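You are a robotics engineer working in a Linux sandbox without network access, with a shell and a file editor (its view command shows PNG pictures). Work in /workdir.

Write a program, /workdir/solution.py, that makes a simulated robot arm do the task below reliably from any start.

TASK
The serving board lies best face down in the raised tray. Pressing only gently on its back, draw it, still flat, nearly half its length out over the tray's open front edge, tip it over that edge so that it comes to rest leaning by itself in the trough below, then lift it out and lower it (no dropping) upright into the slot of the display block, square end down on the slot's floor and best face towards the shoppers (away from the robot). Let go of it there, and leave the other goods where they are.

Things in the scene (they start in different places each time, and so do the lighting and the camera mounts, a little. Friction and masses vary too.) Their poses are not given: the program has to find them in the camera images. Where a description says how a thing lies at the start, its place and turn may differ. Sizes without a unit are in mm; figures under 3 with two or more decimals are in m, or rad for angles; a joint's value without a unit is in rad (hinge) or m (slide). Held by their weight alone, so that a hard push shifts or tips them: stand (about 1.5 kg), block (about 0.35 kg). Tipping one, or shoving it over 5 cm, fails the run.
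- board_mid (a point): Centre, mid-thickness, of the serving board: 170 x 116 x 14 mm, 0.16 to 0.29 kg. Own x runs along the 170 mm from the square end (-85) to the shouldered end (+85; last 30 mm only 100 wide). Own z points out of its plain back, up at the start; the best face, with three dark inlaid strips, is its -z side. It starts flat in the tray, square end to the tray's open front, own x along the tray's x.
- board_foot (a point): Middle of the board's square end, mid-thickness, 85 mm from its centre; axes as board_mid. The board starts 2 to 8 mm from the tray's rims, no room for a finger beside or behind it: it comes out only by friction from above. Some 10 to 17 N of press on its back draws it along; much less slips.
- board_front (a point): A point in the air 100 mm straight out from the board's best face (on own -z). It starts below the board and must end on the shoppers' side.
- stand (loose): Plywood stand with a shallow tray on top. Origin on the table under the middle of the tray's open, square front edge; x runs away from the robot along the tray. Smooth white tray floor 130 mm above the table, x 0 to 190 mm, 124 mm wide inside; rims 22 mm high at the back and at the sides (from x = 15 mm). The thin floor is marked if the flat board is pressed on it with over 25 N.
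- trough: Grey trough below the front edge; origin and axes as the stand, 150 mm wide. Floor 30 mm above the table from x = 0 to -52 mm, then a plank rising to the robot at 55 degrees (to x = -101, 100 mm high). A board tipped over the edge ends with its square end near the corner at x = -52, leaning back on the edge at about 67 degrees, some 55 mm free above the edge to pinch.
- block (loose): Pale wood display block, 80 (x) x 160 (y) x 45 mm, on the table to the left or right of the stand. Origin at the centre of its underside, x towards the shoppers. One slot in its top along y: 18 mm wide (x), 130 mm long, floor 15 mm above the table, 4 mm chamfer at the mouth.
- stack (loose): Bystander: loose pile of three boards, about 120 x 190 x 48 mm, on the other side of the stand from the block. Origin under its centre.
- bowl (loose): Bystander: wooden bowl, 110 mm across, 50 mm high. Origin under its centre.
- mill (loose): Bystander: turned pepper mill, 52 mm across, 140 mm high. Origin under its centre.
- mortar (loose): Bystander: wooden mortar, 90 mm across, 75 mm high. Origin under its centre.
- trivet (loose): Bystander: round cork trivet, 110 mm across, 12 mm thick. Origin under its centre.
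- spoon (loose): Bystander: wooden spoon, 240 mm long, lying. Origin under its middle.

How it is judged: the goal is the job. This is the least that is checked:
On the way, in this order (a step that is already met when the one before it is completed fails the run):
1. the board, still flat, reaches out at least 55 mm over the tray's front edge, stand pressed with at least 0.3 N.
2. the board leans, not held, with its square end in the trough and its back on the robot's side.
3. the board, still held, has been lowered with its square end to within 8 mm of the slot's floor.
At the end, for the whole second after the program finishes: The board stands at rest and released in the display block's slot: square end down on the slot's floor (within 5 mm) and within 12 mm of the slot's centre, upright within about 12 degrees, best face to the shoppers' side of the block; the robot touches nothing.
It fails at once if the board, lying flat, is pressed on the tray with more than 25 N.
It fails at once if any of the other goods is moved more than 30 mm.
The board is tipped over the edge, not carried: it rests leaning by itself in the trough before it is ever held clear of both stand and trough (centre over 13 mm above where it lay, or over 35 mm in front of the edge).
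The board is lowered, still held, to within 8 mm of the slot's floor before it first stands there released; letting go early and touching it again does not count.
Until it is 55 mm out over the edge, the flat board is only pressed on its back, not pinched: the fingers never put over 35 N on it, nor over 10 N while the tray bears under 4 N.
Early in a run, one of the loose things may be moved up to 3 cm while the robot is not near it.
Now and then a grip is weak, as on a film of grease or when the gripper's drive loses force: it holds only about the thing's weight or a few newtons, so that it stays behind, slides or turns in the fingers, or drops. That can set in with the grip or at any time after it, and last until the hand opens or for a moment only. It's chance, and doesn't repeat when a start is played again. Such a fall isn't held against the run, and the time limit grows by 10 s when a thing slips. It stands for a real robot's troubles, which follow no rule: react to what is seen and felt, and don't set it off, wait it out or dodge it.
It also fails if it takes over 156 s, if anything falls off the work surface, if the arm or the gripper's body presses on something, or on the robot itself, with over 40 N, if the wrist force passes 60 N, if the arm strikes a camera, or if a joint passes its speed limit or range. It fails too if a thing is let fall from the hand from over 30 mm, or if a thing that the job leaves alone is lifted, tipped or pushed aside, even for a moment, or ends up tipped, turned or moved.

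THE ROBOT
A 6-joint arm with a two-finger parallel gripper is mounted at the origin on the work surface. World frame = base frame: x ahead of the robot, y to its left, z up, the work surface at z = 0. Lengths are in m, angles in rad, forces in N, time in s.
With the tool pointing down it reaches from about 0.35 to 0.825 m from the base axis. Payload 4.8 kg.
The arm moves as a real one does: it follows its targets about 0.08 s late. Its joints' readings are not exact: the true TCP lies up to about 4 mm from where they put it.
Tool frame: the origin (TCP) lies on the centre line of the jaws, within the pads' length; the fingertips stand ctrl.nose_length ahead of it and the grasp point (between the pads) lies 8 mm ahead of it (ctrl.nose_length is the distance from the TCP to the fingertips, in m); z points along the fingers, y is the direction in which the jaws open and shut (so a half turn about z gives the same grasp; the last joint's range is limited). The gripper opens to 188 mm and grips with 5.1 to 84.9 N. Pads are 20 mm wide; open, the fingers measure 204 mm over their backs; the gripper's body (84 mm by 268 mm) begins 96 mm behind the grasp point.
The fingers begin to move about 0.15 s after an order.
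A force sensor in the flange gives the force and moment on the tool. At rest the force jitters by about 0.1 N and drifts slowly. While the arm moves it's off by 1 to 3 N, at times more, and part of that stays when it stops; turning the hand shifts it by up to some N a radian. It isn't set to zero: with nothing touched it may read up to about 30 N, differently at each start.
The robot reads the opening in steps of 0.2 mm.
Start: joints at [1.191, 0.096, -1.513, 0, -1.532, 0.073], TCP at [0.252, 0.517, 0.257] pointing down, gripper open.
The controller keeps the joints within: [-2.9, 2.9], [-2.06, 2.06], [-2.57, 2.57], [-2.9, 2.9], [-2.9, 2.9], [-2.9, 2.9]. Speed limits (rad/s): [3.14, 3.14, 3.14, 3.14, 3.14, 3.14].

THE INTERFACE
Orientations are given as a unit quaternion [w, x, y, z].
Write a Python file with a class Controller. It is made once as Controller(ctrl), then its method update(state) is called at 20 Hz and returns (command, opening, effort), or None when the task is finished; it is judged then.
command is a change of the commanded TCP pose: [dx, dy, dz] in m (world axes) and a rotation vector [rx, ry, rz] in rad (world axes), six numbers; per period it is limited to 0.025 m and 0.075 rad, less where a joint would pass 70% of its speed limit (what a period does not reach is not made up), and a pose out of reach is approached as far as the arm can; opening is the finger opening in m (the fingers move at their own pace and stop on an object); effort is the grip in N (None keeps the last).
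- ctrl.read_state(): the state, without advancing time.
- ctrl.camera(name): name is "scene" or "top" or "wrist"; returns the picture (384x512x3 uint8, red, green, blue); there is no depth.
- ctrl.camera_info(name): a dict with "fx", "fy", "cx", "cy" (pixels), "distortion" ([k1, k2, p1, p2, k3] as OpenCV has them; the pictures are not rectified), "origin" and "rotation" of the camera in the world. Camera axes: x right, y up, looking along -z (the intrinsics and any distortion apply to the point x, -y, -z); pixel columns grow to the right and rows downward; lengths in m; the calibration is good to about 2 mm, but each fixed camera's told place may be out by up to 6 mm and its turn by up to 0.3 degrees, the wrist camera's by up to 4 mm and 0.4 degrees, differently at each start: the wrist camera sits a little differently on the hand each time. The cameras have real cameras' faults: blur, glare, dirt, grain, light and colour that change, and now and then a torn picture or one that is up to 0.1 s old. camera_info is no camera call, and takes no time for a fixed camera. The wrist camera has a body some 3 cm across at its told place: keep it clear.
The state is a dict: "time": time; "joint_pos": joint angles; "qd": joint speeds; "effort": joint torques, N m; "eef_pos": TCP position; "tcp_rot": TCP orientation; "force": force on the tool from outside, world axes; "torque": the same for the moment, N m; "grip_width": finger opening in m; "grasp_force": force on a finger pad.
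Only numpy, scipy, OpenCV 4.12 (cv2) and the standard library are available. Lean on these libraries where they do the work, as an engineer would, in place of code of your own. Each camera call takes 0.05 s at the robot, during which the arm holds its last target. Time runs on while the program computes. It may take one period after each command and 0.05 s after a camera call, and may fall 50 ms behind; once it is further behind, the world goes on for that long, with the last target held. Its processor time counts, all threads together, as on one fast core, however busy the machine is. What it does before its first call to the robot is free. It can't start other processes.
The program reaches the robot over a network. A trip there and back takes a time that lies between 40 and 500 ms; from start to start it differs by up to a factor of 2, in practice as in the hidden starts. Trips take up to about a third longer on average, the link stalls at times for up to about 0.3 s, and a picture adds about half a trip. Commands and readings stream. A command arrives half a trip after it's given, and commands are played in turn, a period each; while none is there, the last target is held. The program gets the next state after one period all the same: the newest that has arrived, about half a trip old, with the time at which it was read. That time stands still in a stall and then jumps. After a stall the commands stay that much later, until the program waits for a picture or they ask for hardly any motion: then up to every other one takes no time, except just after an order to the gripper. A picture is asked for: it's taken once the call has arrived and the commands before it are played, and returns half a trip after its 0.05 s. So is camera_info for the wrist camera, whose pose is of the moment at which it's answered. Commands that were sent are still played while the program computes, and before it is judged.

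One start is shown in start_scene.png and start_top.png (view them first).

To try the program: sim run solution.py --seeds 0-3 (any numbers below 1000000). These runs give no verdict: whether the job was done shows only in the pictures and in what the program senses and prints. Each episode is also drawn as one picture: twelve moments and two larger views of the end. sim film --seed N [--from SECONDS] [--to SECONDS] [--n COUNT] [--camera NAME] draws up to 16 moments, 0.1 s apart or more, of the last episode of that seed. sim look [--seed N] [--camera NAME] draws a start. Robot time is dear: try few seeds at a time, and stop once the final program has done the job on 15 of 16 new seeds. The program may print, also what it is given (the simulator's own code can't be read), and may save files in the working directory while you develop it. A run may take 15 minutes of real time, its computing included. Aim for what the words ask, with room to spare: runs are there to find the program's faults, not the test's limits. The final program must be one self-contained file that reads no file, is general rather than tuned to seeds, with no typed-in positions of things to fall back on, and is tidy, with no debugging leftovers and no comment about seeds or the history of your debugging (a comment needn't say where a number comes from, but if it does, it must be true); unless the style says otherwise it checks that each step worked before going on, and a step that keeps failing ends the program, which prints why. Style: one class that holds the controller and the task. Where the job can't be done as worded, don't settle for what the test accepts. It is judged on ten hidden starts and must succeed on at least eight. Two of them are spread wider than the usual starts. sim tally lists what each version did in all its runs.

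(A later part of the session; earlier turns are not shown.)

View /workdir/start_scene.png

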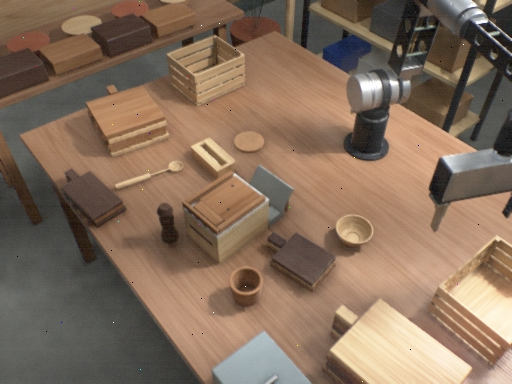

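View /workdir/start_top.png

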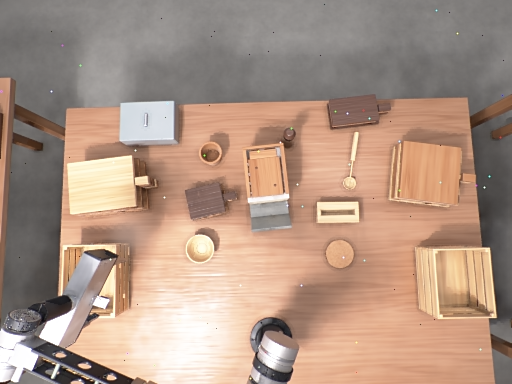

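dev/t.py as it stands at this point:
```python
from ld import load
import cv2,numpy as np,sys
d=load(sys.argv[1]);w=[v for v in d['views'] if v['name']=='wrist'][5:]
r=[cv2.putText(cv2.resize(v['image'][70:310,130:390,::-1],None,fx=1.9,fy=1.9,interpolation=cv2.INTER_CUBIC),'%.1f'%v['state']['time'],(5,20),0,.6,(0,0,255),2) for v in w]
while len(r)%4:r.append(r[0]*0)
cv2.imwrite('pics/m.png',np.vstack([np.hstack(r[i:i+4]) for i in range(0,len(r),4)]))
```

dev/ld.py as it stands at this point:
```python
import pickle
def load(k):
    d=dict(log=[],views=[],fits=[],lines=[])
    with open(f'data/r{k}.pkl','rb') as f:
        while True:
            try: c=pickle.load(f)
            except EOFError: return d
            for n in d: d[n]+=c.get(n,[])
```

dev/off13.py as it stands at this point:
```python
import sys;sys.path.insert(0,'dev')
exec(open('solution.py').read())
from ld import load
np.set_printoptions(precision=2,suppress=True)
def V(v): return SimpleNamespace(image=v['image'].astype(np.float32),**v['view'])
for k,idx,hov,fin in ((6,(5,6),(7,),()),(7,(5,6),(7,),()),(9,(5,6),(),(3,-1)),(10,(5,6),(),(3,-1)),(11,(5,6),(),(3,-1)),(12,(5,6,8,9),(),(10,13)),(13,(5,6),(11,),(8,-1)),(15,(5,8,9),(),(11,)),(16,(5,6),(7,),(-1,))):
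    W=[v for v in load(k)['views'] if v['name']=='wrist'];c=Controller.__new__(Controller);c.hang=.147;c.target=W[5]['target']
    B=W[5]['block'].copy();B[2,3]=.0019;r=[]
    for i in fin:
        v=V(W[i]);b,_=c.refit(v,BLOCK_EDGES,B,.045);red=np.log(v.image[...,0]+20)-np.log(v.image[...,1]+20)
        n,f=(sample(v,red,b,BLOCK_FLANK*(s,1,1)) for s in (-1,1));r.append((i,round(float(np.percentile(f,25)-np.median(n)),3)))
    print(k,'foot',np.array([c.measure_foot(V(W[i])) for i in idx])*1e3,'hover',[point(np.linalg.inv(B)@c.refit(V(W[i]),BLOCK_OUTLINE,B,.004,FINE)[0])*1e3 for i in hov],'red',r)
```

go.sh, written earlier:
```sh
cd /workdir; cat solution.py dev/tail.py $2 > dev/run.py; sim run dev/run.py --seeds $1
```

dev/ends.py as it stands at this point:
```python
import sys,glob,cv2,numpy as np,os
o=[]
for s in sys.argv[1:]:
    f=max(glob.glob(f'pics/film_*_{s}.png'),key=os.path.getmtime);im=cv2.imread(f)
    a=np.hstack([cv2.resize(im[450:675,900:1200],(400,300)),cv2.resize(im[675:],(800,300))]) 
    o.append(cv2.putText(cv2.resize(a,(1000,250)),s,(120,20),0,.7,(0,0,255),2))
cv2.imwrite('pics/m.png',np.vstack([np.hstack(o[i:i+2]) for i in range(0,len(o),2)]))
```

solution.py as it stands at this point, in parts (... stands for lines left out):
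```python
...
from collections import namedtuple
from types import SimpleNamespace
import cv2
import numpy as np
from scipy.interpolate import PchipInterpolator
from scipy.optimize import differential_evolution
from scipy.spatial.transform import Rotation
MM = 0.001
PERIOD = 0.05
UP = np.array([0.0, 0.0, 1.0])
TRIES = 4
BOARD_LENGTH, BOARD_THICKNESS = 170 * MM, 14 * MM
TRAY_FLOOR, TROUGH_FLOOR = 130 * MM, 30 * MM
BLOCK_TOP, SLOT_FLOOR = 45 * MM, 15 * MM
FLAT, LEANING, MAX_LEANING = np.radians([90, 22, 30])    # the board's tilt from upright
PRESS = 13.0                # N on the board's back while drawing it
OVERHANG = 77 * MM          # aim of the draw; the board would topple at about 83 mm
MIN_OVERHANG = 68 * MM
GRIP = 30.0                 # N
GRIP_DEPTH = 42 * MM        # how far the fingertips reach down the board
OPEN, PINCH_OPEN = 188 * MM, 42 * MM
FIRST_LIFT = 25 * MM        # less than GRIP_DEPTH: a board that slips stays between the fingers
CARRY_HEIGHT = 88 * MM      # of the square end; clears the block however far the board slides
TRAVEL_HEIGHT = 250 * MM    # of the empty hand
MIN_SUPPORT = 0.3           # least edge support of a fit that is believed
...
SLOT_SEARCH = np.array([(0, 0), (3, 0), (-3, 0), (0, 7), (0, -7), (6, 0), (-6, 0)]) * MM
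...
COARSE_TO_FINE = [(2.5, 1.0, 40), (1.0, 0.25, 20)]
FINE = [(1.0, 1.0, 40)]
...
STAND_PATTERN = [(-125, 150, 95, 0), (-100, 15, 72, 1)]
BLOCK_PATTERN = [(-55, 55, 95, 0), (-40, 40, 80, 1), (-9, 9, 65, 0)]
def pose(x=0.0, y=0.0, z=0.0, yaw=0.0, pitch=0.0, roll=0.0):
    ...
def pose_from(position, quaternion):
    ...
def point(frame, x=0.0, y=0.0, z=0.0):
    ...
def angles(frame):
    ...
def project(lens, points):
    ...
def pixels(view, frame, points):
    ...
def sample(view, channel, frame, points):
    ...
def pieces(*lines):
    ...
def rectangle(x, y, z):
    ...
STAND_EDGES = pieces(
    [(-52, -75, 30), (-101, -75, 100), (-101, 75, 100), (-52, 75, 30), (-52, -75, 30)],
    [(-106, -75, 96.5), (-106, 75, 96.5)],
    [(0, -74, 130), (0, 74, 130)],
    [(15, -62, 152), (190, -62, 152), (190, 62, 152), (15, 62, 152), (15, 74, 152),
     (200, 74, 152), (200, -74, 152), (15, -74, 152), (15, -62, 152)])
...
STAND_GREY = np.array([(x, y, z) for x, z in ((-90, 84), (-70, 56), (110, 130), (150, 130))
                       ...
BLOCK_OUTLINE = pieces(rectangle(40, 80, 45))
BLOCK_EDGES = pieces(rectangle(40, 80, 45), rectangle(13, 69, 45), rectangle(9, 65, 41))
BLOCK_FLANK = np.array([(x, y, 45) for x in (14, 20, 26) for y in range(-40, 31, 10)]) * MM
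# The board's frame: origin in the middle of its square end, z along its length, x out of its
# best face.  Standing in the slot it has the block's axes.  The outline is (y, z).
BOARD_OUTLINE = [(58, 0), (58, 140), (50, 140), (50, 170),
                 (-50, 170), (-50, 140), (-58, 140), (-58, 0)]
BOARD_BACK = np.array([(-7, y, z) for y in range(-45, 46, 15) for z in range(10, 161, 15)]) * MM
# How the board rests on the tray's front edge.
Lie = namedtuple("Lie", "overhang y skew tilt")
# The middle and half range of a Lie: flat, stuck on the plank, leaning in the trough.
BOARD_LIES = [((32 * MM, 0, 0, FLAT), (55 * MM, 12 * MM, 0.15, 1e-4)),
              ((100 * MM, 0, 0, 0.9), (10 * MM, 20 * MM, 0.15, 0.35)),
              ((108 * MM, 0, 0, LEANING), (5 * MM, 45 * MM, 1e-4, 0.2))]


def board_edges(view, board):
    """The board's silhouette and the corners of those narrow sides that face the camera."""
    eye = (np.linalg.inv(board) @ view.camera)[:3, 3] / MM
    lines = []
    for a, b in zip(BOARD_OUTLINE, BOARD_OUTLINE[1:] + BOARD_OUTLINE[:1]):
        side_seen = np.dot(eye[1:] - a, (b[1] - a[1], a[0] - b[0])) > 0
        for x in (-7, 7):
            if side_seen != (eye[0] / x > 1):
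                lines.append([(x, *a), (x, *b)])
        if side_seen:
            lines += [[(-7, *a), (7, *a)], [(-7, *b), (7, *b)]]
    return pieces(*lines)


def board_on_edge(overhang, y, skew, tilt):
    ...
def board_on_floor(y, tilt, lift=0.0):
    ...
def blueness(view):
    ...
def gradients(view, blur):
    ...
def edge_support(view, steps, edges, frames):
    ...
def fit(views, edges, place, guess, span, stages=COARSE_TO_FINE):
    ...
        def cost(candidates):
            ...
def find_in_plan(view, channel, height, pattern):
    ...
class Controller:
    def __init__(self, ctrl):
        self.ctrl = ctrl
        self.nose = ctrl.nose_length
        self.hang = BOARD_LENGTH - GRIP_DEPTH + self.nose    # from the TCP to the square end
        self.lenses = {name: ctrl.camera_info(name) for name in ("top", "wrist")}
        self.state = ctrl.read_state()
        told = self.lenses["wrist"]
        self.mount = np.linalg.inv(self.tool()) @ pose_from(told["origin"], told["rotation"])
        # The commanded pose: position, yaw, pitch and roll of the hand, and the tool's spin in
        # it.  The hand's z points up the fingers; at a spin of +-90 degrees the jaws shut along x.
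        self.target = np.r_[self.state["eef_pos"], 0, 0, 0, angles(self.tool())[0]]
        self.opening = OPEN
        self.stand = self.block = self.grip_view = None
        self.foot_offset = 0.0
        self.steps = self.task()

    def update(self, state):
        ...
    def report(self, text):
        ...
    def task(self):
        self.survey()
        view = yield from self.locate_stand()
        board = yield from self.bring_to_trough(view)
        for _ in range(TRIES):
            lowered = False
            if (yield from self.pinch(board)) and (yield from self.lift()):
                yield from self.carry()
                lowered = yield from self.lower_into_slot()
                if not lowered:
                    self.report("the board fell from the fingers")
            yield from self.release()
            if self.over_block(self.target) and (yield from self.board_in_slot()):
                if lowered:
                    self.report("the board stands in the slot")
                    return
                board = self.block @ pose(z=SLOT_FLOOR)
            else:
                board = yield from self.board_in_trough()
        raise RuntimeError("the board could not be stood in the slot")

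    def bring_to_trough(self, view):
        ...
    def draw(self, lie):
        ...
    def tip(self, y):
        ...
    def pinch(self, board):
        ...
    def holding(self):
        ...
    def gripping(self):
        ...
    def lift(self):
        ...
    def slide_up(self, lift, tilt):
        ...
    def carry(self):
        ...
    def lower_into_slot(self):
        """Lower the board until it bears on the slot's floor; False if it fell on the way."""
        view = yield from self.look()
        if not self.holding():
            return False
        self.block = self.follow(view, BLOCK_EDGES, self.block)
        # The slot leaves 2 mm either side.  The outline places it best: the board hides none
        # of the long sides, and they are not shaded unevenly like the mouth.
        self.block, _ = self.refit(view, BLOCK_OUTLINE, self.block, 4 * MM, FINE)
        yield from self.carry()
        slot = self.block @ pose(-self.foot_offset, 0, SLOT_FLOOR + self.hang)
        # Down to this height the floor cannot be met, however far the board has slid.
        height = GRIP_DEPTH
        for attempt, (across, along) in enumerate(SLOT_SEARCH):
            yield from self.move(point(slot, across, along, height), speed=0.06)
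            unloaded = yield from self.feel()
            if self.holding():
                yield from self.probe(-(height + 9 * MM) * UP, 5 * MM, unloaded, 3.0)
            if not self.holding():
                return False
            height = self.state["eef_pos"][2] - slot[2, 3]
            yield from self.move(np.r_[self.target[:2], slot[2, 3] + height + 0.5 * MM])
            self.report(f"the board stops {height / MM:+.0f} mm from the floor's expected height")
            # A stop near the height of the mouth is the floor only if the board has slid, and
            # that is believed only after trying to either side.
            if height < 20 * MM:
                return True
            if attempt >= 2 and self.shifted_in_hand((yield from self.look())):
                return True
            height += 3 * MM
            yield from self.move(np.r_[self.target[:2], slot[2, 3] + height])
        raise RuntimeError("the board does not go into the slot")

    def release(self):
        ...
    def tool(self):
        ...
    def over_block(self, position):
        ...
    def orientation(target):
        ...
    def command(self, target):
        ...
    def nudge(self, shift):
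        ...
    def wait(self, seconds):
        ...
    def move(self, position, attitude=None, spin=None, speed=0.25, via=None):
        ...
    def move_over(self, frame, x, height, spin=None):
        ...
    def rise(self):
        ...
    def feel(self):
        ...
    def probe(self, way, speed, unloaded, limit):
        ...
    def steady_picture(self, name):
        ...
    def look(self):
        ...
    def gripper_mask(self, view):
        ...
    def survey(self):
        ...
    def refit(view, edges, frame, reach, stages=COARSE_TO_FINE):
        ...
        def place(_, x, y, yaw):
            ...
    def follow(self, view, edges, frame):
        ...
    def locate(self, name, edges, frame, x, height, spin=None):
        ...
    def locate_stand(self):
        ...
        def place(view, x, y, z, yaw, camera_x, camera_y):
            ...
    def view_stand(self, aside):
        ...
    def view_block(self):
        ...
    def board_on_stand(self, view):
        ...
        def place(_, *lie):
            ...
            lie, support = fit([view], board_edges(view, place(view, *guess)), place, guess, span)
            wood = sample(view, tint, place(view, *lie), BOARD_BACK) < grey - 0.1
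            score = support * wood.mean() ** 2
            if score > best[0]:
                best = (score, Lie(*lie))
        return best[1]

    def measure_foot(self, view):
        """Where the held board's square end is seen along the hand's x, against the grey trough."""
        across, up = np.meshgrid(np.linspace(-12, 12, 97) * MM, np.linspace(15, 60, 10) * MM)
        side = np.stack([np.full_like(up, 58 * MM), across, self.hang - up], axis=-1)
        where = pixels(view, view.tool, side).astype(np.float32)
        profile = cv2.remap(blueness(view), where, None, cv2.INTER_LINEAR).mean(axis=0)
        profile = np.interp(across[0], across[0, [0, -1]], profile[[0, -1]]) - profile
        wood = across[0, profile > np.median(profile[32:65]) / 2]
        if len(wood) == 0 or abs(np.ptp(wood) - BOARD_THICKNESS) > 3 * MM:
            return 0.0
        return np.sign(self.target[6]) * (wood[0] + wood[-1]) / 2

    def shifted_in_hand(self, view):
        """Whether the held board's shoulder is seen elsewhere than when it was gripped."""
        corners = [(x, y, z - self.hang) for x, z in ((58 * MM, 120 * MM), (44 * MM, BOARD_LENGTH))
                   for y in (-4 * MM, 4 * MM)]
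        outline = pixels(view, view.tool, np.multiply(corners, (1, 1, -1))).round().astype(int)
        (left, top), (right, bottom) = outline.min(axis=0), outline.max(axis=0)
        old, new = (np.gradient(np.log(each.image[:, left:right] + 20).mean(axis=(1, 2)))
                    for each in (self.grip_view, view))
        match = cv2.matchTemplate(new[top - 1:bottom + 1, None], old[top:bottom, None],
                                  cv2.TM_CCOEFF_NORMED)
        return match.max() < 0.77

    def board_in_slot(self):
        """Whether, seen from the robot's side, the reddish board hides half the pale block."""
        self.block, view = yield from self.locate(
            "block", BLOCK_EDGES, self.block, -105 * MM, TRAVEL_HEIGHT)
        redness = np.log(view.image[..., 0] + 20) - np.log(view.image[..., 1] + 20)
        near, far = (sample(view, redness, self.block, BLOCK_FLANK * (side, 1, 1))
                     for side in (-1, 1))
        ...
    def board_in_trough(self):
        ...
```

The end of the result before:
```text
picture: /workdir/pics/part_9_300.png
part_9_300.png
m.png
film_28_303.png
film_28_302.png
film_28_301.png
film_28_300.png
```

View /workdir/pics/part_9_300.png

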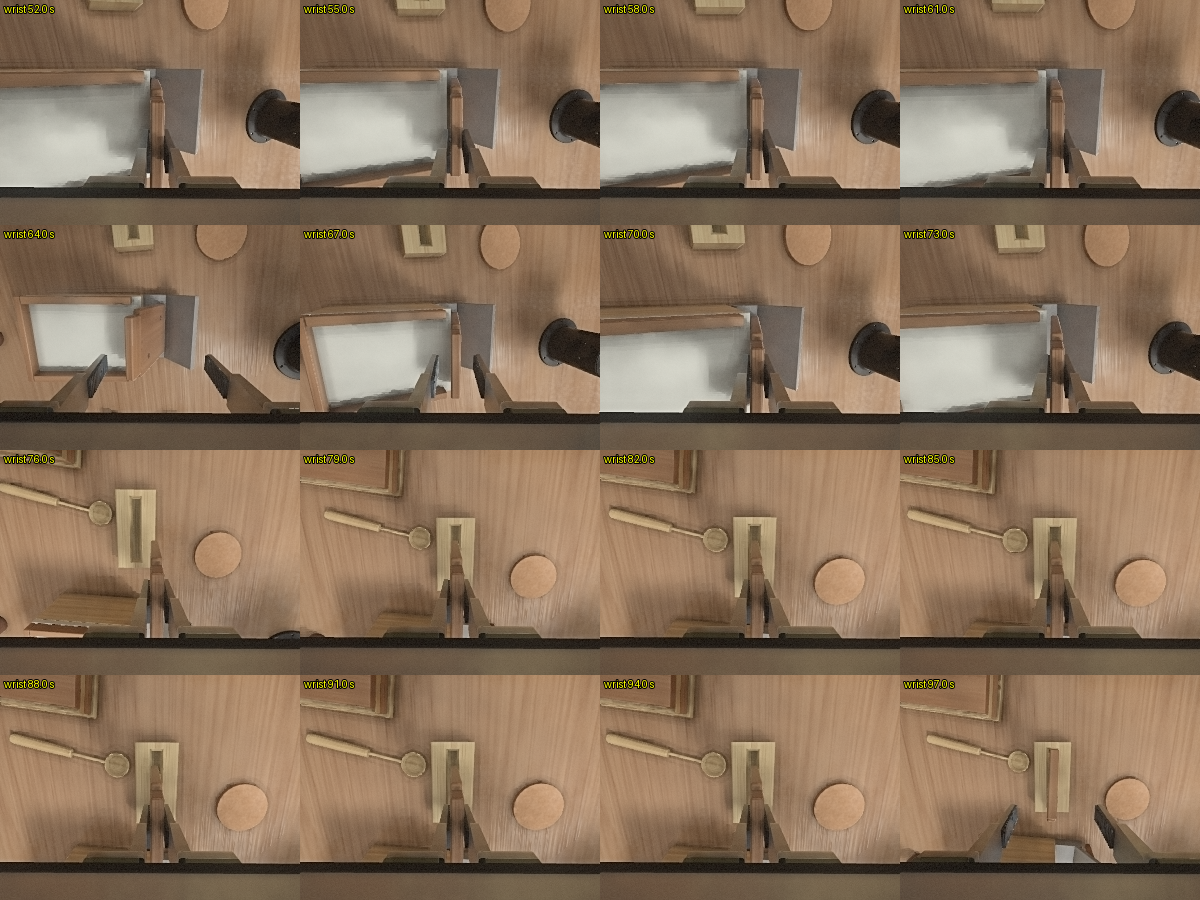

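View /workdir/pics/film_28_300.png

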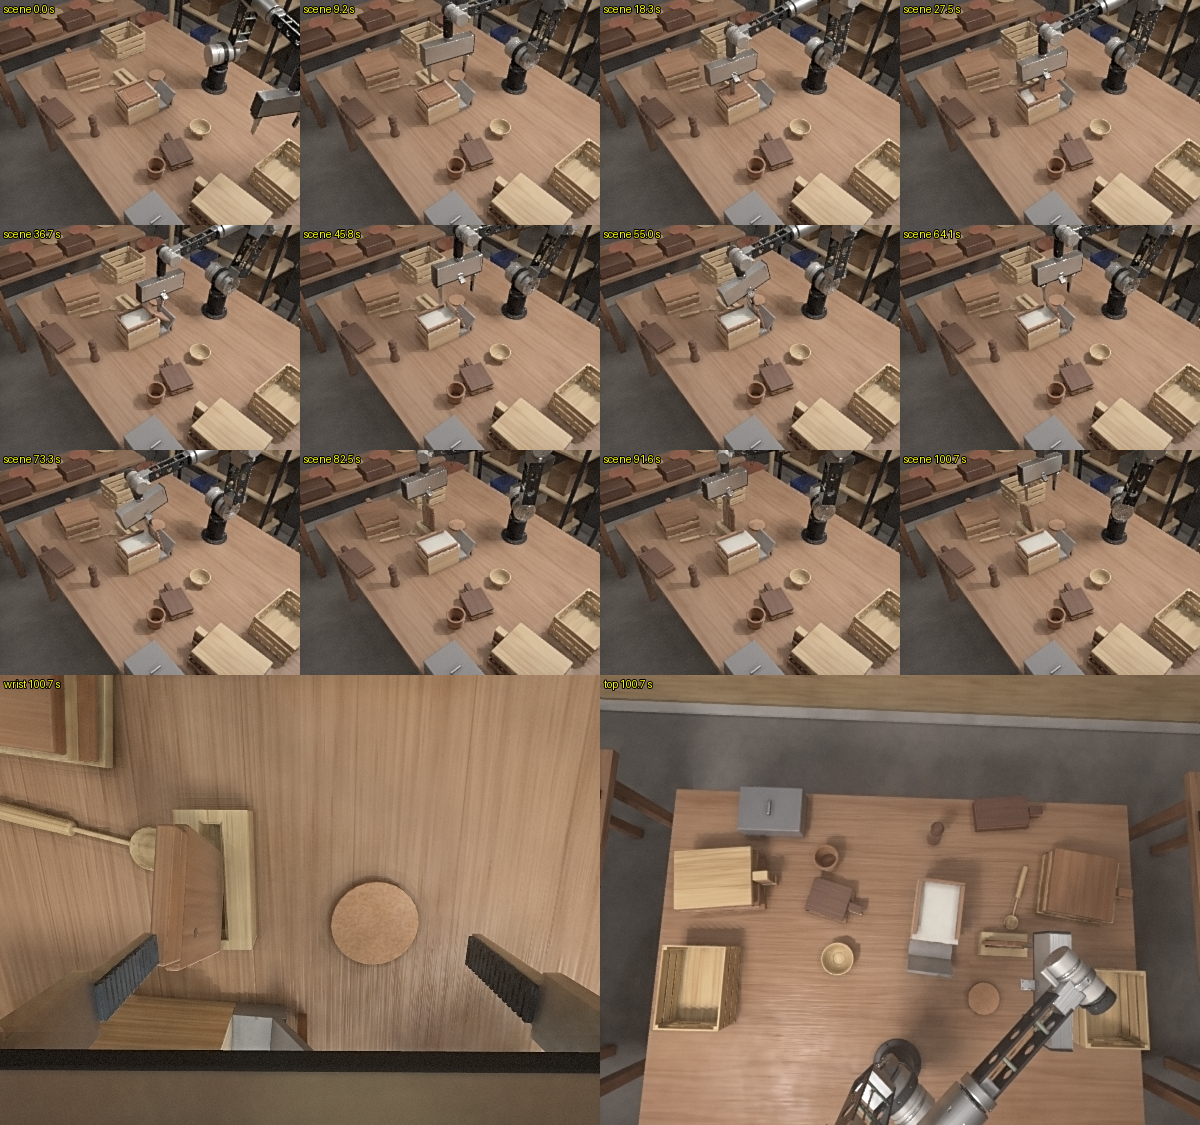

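```bash
cd /workdir; cat > dev/inj6.py <<'E'
_C2 = Controller
class Controller(_C2):
    nl_ = 0; gap = None
    def update(s, st):
        r = super().update(st)
        if r is not None and s.gap:
            r = (r[0], s.gap[1], r[2]); s.gap[0] -= 1
            if s.gap[0] == 0: s.gap = None
        return r
    def slide_up(s, lift, tilt):
        s.nl_ += 1
        if s.nl_ == 1: s.gap = [18, .0152]       # stays behind during the first lift
        yield from super().slide_up(lift, tilt)
    def measure_foot(s, v):
        r = super().measure_foot(v); print('      foot', r); return r
E
bash dev/go.sh 300 dev/inj6.py; python3 dev/t.py 19; cat > dev/off14.py <<'E'
import sys;sys.path.insert(0,'dev')
exec(open('solution.py').read())
from ld import load
np.set_printoptions(precision=2,suppress=True,linewidth=200)
def V(v): return SimpleNamespace(image=v['image'].astype(np.float32),**v['view'])
for k,i in ((6,4),(7,4),(8,4),(9,4),(10,4),(11,4),(12,7),(13,4),(16,4),(18,4),(19,4),(19,7)):
    W=[v for v in load(k)['views'] if v['name']=='wrist'];v=V(W[i]);S=W[i+1]['stand']
    pl=lambda _,*l:S@board_on_edge(*l);t=blueness(v);g=np.percentile(sample(v,t,S,STAND_GREY),85);o=[]
    for y in (0,-.027,.027):
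        gs=(.108,y,0,LEANING);l,s=fit([v],board_edges(v,pl(v,*gs)),pl,gs,(.005,.009 if y==0 else .018,1e-4,.2))
        o.append('y %5.1f s %.2f w %.2f |'%(l[1]*1e3,s,(sample(v,t,pl(v,*l),BOARD_BACK)<g-.1).mean()))
    gs=(.108,0,0,LEANING);l,s=fit([v],board_edges(v,pl(v,*gs)),pl,gs,(.005,.045,1e-4,.2))
    print(k,i,np.sign(W[i]['target'][6]),*o,'wide y %.1f s %.2f'%(l[1]*1e3,s))
E
python3 dev/off14.py
```

View /workdir/pics/m.png

```text
seed 300: ran (93.15 s, 1.89 s of it while the program computed)
  peaks (forces smoothed over 0.04 s; joint_speed as a share of its limit): {'wrist_N': 18.14, 'joint_speed': 0.49}
  printed:
    /workdir/data/r19.pkl
      13.9 s  drawing the board from -17 mm overhang
          follow [-0.  0.  0.] 0.47 0.47
      31.8 s  tipping the board at 77 mm overhang
          follow [-0.  0.  0.] 0.46 0.46
      46.0 s  the board leans at 68 degrees
          match [-0.1727 -0.0134  0.0461]
      54.5 s  the board slipped while being lifted
          follow [-0.  0.  0.] 0.46 0.46
          match [0.6973 0.9811 0.5945]
          foot -0.0006250000000000001
          follow [0. 0. 0.] 0.46 0.50
      86.2 s  the board stops +1 mm from the floor's expected height
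      91.5 s  the board stands in the slot
    pictures 29 looks 12
seed 300 drawn, picture: /workdir/pics/film_29_300.png
1 run
6 4 -1.0 y  -3.6 s 0.50 w 1.00 | y  -9.2 s 0.41 w 1.00 | y   9.6 s 0.35 w 0.95 | wide y -3.6 s 0.50
7 4 1.0 y  -1.1 s 0.52 w 1.00 | y  -9.0 s 0.26 w 1.00 | y  17.4 s 0.41 w 0.87 | wide y -1.1 s 0.52
8 4 -1.0 y  -3.6 s 0.52 w 0.92 | y  -9.0 s 0.37 w 0.95 | y   9.0 s 0.32 w 0.88 | wide y -3.7 s 0.52
9 4 1.0 y  -2.5 s 0.57 w 1.00 | y  -9.0 s 0.44 w 1.00 | y  17.6 s 0.47 w 0.87 | wide y -2.5 s 0.57
10 4 1.0 y  -1.6 s 0.63 w 1.00 | y  -9.1 s 0.37 w 1.00 | y  17.3 s 0.44 w 0.87 | wide y -1.6 s 0.63
11 4 -1.0 y  -2.3 s 0.61 w 1.00 | y  -9.0 s 0.42 w 1.00 | y   9.6 s 0.39 w 1.00 | wide y -2.3 s 0.61
12 7 -1.0 y  -1.3 s 0.54 w 0.96 | y -17.6 s 0.42 w 0.84 | y   9.9 s 0.33 w 0.96 | wide y -1.3 s 0.54
13 4 -1.0 y  -1.2 s 0.59 w 1.00 | y  -9.0 s 0.35 w 1.00 | y   9.2 s 0.38 w 1.00 | wide y -1.1 s 0.59
16 4 -1.0 y  -2.4 s 0.65 w 1.00 | y -10.0 s 0.43 w 1.00 | y   9.1 s 0.39 w 0.99 | wide y -2.5 s 0.65
18 4 1.0 y  -0.1 s 0.59 w 1.00 | y -13.4 s 0.34 w 0.99 | y   9.0 s 0.40 w 1.00 | wide y 0.0 s 0.59
19 4 -1.0 y   2.6 s 0.51 w 1.00 | y -19.6 s 0.44 w 0.86 | y   9.0 s 0.31 w 1.00 | wide y 2.7 s 0.51
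19 7 -1.0 y   1.8 s 0.49 w 1.00 | y -18.0 s 0.44 w 0.87 | y   9.0 s 0.37 w 1.00 | wide y 3.9 s 0.50
```

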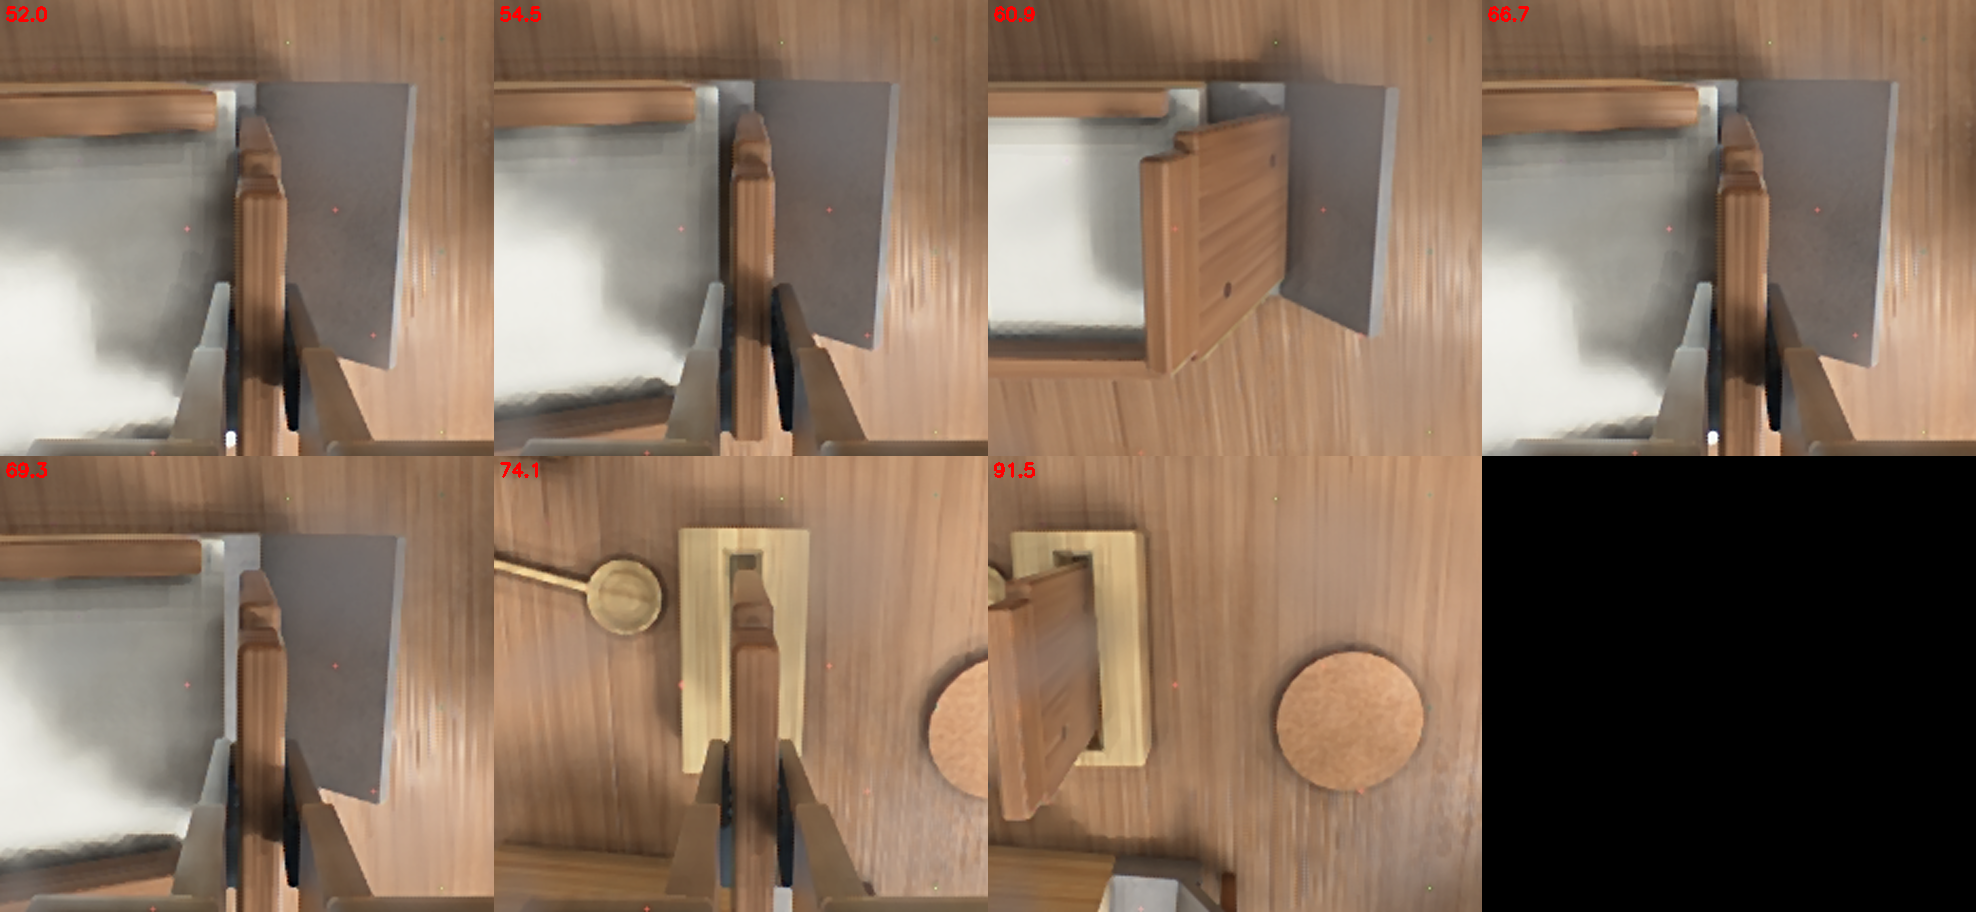

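```bash
cd /workdir; python3 - <<'E'
s=open('solution.py').read()
def sub(a,b,new):
    global s
    i=s.index(a);j=s.index(b,i) if b else len(s);s=s[:i]+new+s[j:]
def rep(a,b):
    global s
    assert a in s,a
    s=s.replace(a,b)
sub("# The middle and half range of a Lie","\n\ndef board_edges",'''# The middle and half range of a Lie: flat, stuck on the plank, and leaning in the trough.
# Leaning has three ranges, so that colour can tell the board's side from the trough's.
BOARD_LIES = [((32 * MM, 0, 0, FLAT), (55 * MM, 12 * MM, 0.15, 1e-4)),
              ((100 * MM, 0, 0, 0.9), (10 * MM, 20 * MM, 0.15, 0.35))]
BOARD_LIES += [((108 * MM, y * MM, 0, LEANING), (5 * MM, half * MM, 1e-4, 0.2))
               for y, half in ((0, 10), (-26, 16), (26, 16))]
''')
sub("    def measure_foot","    def shifted_in_hand",'''    def measure_foot(self, view):
        """The held board's square end off its planned place, along the hand's x and y.

        It is seen against the grey trough.  An offset that does not show clearly counts as none.
        """
        def profile(x, y, z):
            points = np.stack(np.broadcast_arrays(x, y, z), axis=-1)
            where = pixels(view, view.tool, points).astype(np.float32)
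            return cv2.remap(blueness(view), where, None, cv2.INTER_LINEAR).mean(axis=0)

        offsets = np.linspace(-12, 12, 97) * MM
        along = across = 0.0
        tint = profile(58 * MM + 2 * offsets, offsets[40:57, None], self.hang)
        grey = tint > (tint[:8].mean() + tint.max()) / 2
        if tint.max() > tint[:8].mean() + 0.12:
            along = 2 * offsets[grey.argmax()]

        up = np.linspace(15, 60, 10)[:, None] * MM
        tint = profile(58 * MM + along, offsets, self.hang - up)
        redder = np.linspace(tint[0], tint[-1], len(tint)) - tint
        wood = offsets[redder > np.median(redder[32:65]) / 2]
        if len(wood) and abs(np.ptp(wood) - BOARD_THICKNESS) < 3 * MM:
            across = (wood[0] + wood[-1]) / 2
        return np.sign(self.target[6]) * np.array([across, along])

''')
rep("self.foot_offset = 0.0","self.foot_offset = np.zeros(2)")
rep("pose(-self.foot_offset, 0, SLOT_FLOOR + self.hang)","pose(*-self.foot_offset, SLOT_FLOOR + self.hang)")
rep("believed only after trying to either side.","believed only after trying to all four sides.")
rep("            if attempt >= 2 and self.shifted_in_hand((yield from self.look())):\n","            if attempt >= 4 and self.shifted_in_hand((yield from self.look())):\n                self.report(\"the board seems to have slid; taking this for the floor\")\n")
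rep("                board = self.block @ pose(z=SLOT_FLOOR)","                board = self.block @ pose(z=SLOT_FLOOR)\n                self.foot_offset[1] = 0.0")
open('solution.py','w').write(s)
E
cat > dev/off13.py <<'E'
import sys;sys.path.insert(0,'dev')
exec(open('solution.py').read())
from ld import load
np.set_printoptions(precision=1,suppress=True)
def V(v): return SimpleNamespace(image=v['image'].astype(np.float32),**v['view'])
for k,i in ((6,6),(7,6),(9,6),(10,6),(11,6),(12,9),(13,6),(15,9),(16,6),(17,6),(18,6),(19,9)):
    W=[v for v in load(k)['views'] if v['name']=='wrist'];c=Controller.__new__(Controller);c.hang=.147;c.target=W[5]['target'];c.stand=W[5]['stand']
    o=[]
    for d in (0,.018,-.018):
        v=V(W[i]);v.tool=v.tool@pose(d);o.append(c.measure_foot(v)*1e3)
    print(k,np.sign(c.target[6]),*o,np.array(c.board_on_stand(V(W[i-2])))*[1e3,1e3,57,57], c.board_on_stand(V(W[2])).tilt.round(2))
W=[v for v in load(15)['views'] if v['name']=='wrist'];c.stand=W[5]['stand'];print(c.board_on_stand(V(W[12])))
E
python3 dev/off13.py
```

```text
6 -1.0 [-1.1 13.5] [-0. -0.] [-1.3 -4. ] [107.5  -3.6  -0.   21.7] 1.57
7 1.0 [-1.6  1. ] [ -1.6 -16.5] [-1.5 18.5] [107.9  -1.2  -0.   22. ] 1.57
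9 1.0 [-1.3 -4. ] [ -2.1 -18. ] [-0.9 12.5] [108.5  -2.5  -0.   21.7] 1.57
10 1.0 [-1.6  3. ] [  0. -14.] [-1.5 20.5] [110.6  -1.6  -0.   22.4] 1.57
11 -1.0 [-0.2 -0. ] [-0.  16.5] [ -0.  -19.5] [106.6  -2.3   0.   22.2] 1.57
12 -1.0 [-0.  2.] [-0.  18.5] [ -0.1 -15.5] [105.   -1.3   0.   21.4] 1.57
13 -1.0 [ 0.1 -1. ] [ 0.3 16.5] [  0.1 -19. ] [106.7  -1.1  -0.   21.8] 1.57
15 -1.0 [-0.3  5. ] [ 1.9 17.5] [  1.1 -16. ] [103.    8.   -0.   22.6] 1.57
16 -1.0 [-1.4  3. ] [-1.2 18. ] [ -1.3 -12.5] [104.7  -2.5   0.   20.8] 1.57
17 -1.0 [-1.1  5.5] [-1.5 18. ] [ -1.5 -15.5] [104.9  -2.4   0.   20.8] 1.57
18 1.0 [-1. -2.] [ -1.4 -18.5] [-1.2 16.5] [112.9  -0.   -0.   22.5] 1.57
19 -1.0 [-0.6 -0. ] [-0.5 17. ] [ -1.7 -12.5] [109.8   1.8   0.   22.6] 1.57
Lie(overhang=np.float64(0.10826906877469472), y=np.float64(5.532410799719438e-05), skew=np.float64(6.774727746320562e-05), tilt=np.float64(0.20557861252730222))
```

```bash
cd /workdir; python3 - <<'E'
s=open('solution.py').read()
def rep(a,b):
    global s
    assert a in s,a
    s=s.replace(a,b)
rep("half * MM, 1e-4, 0.2))","half * MM, 1e-4, 0.135))")
rep('''        grey = tint > (tint[:8].mean() + tint.max()) / 2
        if tint.max() > tint[:8].mean() + 0.12:
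            along = 2 * offsets[grey.argmax()]
''','''        corner = 2 * offsets[np.argmax(tint > (tint[:8].mean() + tint.max()) / 2)]
        # The corner shows only to about 5 mm, so it serves to correct gross errors alone.
        if tint.max() > tint[:8].mean() + 0.12 and abs(corner) > 8 * MM:
            along = corner
''')
open('solution.py','w').write(s)
E
awk 'length>100' solution.py; python3 dev/off13.py | cut -c1-100 | tail -4; sim run solution.py --seeds 400-403 | grep -v drawn; cat > dev/ends.py <<'E'
import sys,glob,cv2,numpy as np,os
o=[]
for s in sys.argv[1:]:
    f=max(glob.glob(f'pics/film_*_{s}.png'),key=os.path.getmtime);im=cv2.imread(f)
    a=np.hstack([cv2.resize(im[475:650,930:1130],(400,350),interpolation=cv2.INTER_CUBIC),im[720:1070,:600]])
    o.append(cv2.putText(a,s,(10,25),0,.8,(0,0,255),2))
cv2.imwrite('pics/m.png',np.vstack([np.hstack(o[i:i+2]) for i in range(0,len(o),2)]))
E
python3 dev/ends.py 400 401 402 403; sim tally | tail -1
```

View /workdir/pics/m.png

```text
17 -1.0 [-1.5 -0. ] [-1.5 18. ] [ -1.5 -15.5] [105.   -2.4   0.   20.8] 1.57
18 1.0 [-1.5  0. ] [ -1.4 -18.5] [-1.2 16.5] [112.9  -0.1  -0.   22.5] 1.57
19 -1.0 [-0.6 -0. ] [-0.5 17. ] [ -1.7 -12.5] [108.8   3.2  -0.   22.2] 1.57
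Lie(overhang=np.float64(0.11235493310024175), y=np.float64(0.0020582872173384205), skew=np.float64(5
seed 400: ran (82.83 s, 1.89 s of it while the program computed)
  peaks (forces smoothed over 0.04 s; joint_speed as a share of its limit): {'wrist_N': 16.44, 'joint_speed': 0.44}
  printed:
      13.7 s  drawing the board from -16 mm overhang
      33.2 s  tipping the board at 77 mm overhang
      49.6 s  the board leans at 68 degrees
      76.0 s  the board stops -2 mm from the floor's expected height
      81.0 s  the board stands in the slot
seed 401: ran (74.13 s, 2.1 s of it while the program computed)
  peaks (forces smoothed over 0.04 s; joint_speed as a share of its limit): {'wrist_N': 16.51, 'joint_speed': 0.44}
  printed:
      11.8 s  drawing the board from -17 mm overhang
      29.8 s  tipping the board at 77 mm overhang
      43.7 s  the board leans at 68 degrees
      68.0 s  the board stops +1 mm from the floor's expected height
      72.5 s  the board stands in the slot
seed 402: ran (84.83 s, 2.26 s of it while the program computed)
  peaks (forces smoothed over 0.04 s; joint_speed as a share of its limit): {'wrist_N': 16.16, 'joint_speed': 0.43}
  printed:
      16.4 s  drawing the board from -18 mm overhang
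      35.3 s  tipping the board at 77 mm overhang
      51.0 s  the board leans at 67 degrees
      77.9 s  the board stops +1 mm from the floor's expected height
      83.0 s  the board stands in the slot
seed 403: ran (84.38 s, 2.12 s of it while the program computed)
  peaks (forces smoothed over 0.04 s; joint_speed as a share of its limit): {'wrist_N': 18.37, 'joint_speed': 0.43}
  printed:
      14.1 s  drawing the board from -15 mm overhang
      33.8 s  tipping the board at 75 mm overhang
      50.4 s  the board leans at 67 degrees
      77.6 s  the board stops +1 mm from the floor's expected height
      82.5 s  the board stands in the slot
4 run
version 19, solution.py as it stands: 4 runs, on seeds 400-403; peak wrist force 18 N, highest fall 3 mm, largest shift of a thing to be left alone 0 mm
```

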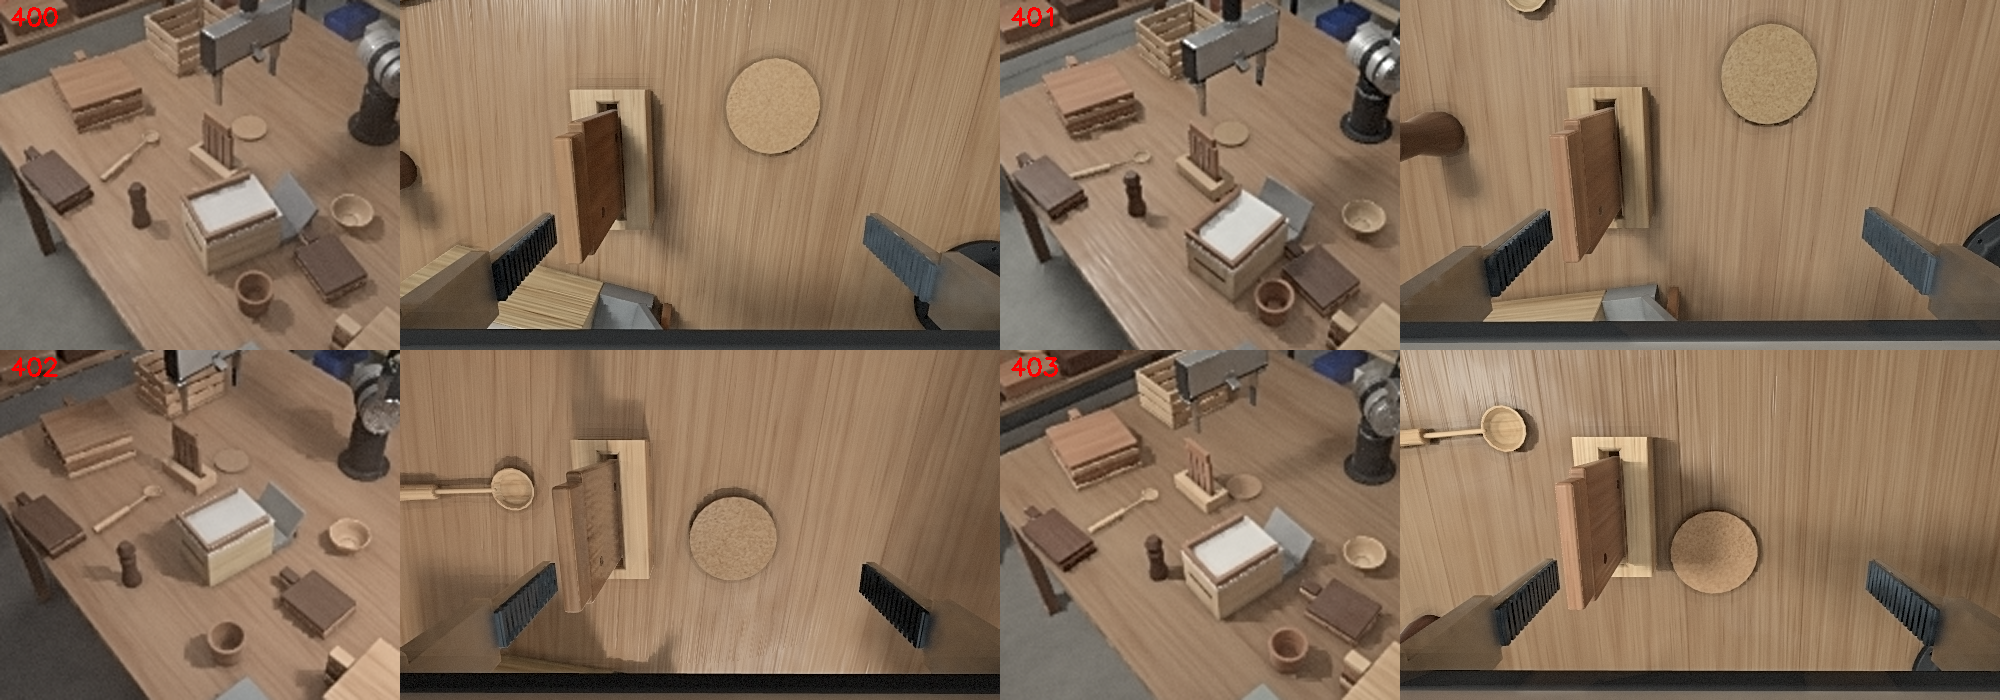

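```bash
cd /workdir; sim run solution.py --seeds 404-409 | grep -v "drawn\|printed"; python3 dev/ends.py 404 405 406 407 408 409; sim tally | tail -1
```

View /workdir/pics/m.png

```text
seed 404: ran (91.61 s, 2.1 s of it while the program computed)
  peaks (forces smoothed over 0.04 s; joint_speed as a share of its limit): {'wrist_N': 15.47, 'joint_speed': 0.44}
      15.1 s  drawing the board from -16 mm overhang
      34.6 s  tipping the board at 78 mm overhang
      53.3 s  the board leans at 67 degrees
      83.6 s  the board stops +1 mm from the floor's expected height
      90.0 s  the board stands in the slot
seed 405: ran (102.4 s, 2.08 s of it while the program computed)
  peaks (forces smoothed over 0.04 s; joint_speed as a share of its limit): {'wrist_N': 15.62, 'joint_speed': 0.43}
      17.9 s  drawing the board from -16 mm overhang
      36.4 s  tipping the board at 76 mm overhang
      52.9 s  the board leans at 67 degrees
      75.0 s  the board stops +29 mm from the floor's expected height
      80.1 s  the board stops +28 mm from the floor's expected height
      84.7 s  the board stops +28 mm from the floor's expected height
      94.7 s  the board stops +0 mm from the floor's expected height
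     100.6 s  the board stands in the slot
seed 406: ran (82.29 s, 2.1 s of it while the program computed)
  peaks (forces smoothed over 0.04 s; joint_speed as a share of its limit): {'wrist_N': 16.61, 'joint_speed': 0.43}
      13.8 s  drawing the board from -16 mm overhang
      33.4 s  tipping the board at 77 mm overhang
      48.9 s  the board leans at 68 degrees
      75.6 s  the board stops -2 mm from the floor's expected height
      80.5 s  the board stands in the slot
seed 407: ran (106.03 s, 2.02 s of it while the program computed)
  peaks (forces smoothed over 0.04 s; joint_speed as a share of its limit): {'wrist_N': 17.48, 'joint_speed': 0.43}
      19.6 s  drawing the board from -16 mm overhang
      40.9 s  tipping the board at 77 mm overhang
      61.7 s  the board leans at 68 degrees
      96.4 s  the board stops +1 mm from the floor's expected height
     104.2 s  the board stands in the slot
seed 408: ran (80.49 s, 2.18 s of it while the program computed)
  peaks (forces smoothed over 0.04 s; joint_speed as a share of its limit): {'wrist_N': 15.86, 'joint_speed': 0.43}
      14.8 s  drawing the board from -15 mm overhang
      32.9 s  tipping the board at 77 mm overhang
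      48.3 s  the board leans at 67 degrees
      74.1 s  the board stops +1 mm from the floor's expected height
      78.8 s  the board stands in the slot
seed 409: ran (86.47 s, 2.2 s of it while the program computed)
  peaks (forces smoothed over 0.04 s; joint_speed as a share of its limit): {'wrist_N': 16.39, 'joint_speed': 0.43}
      16.1 s  drawing the board from -14 mm overhang
      35.0 s  tipping the board at 76 mm overhang
      51.9 s  the board leans at 68 degrees
      78.8 s  the board stops +1 mm from the floor's expected height
      84.6 s  the board stands in the slot
6 run
version 19, solution.py as it stands: 10 runs, on seeds 400-409; peak wrist force 18 N, highest fall 3 mm, largest shift of a thing to be left alone 0 mm
```

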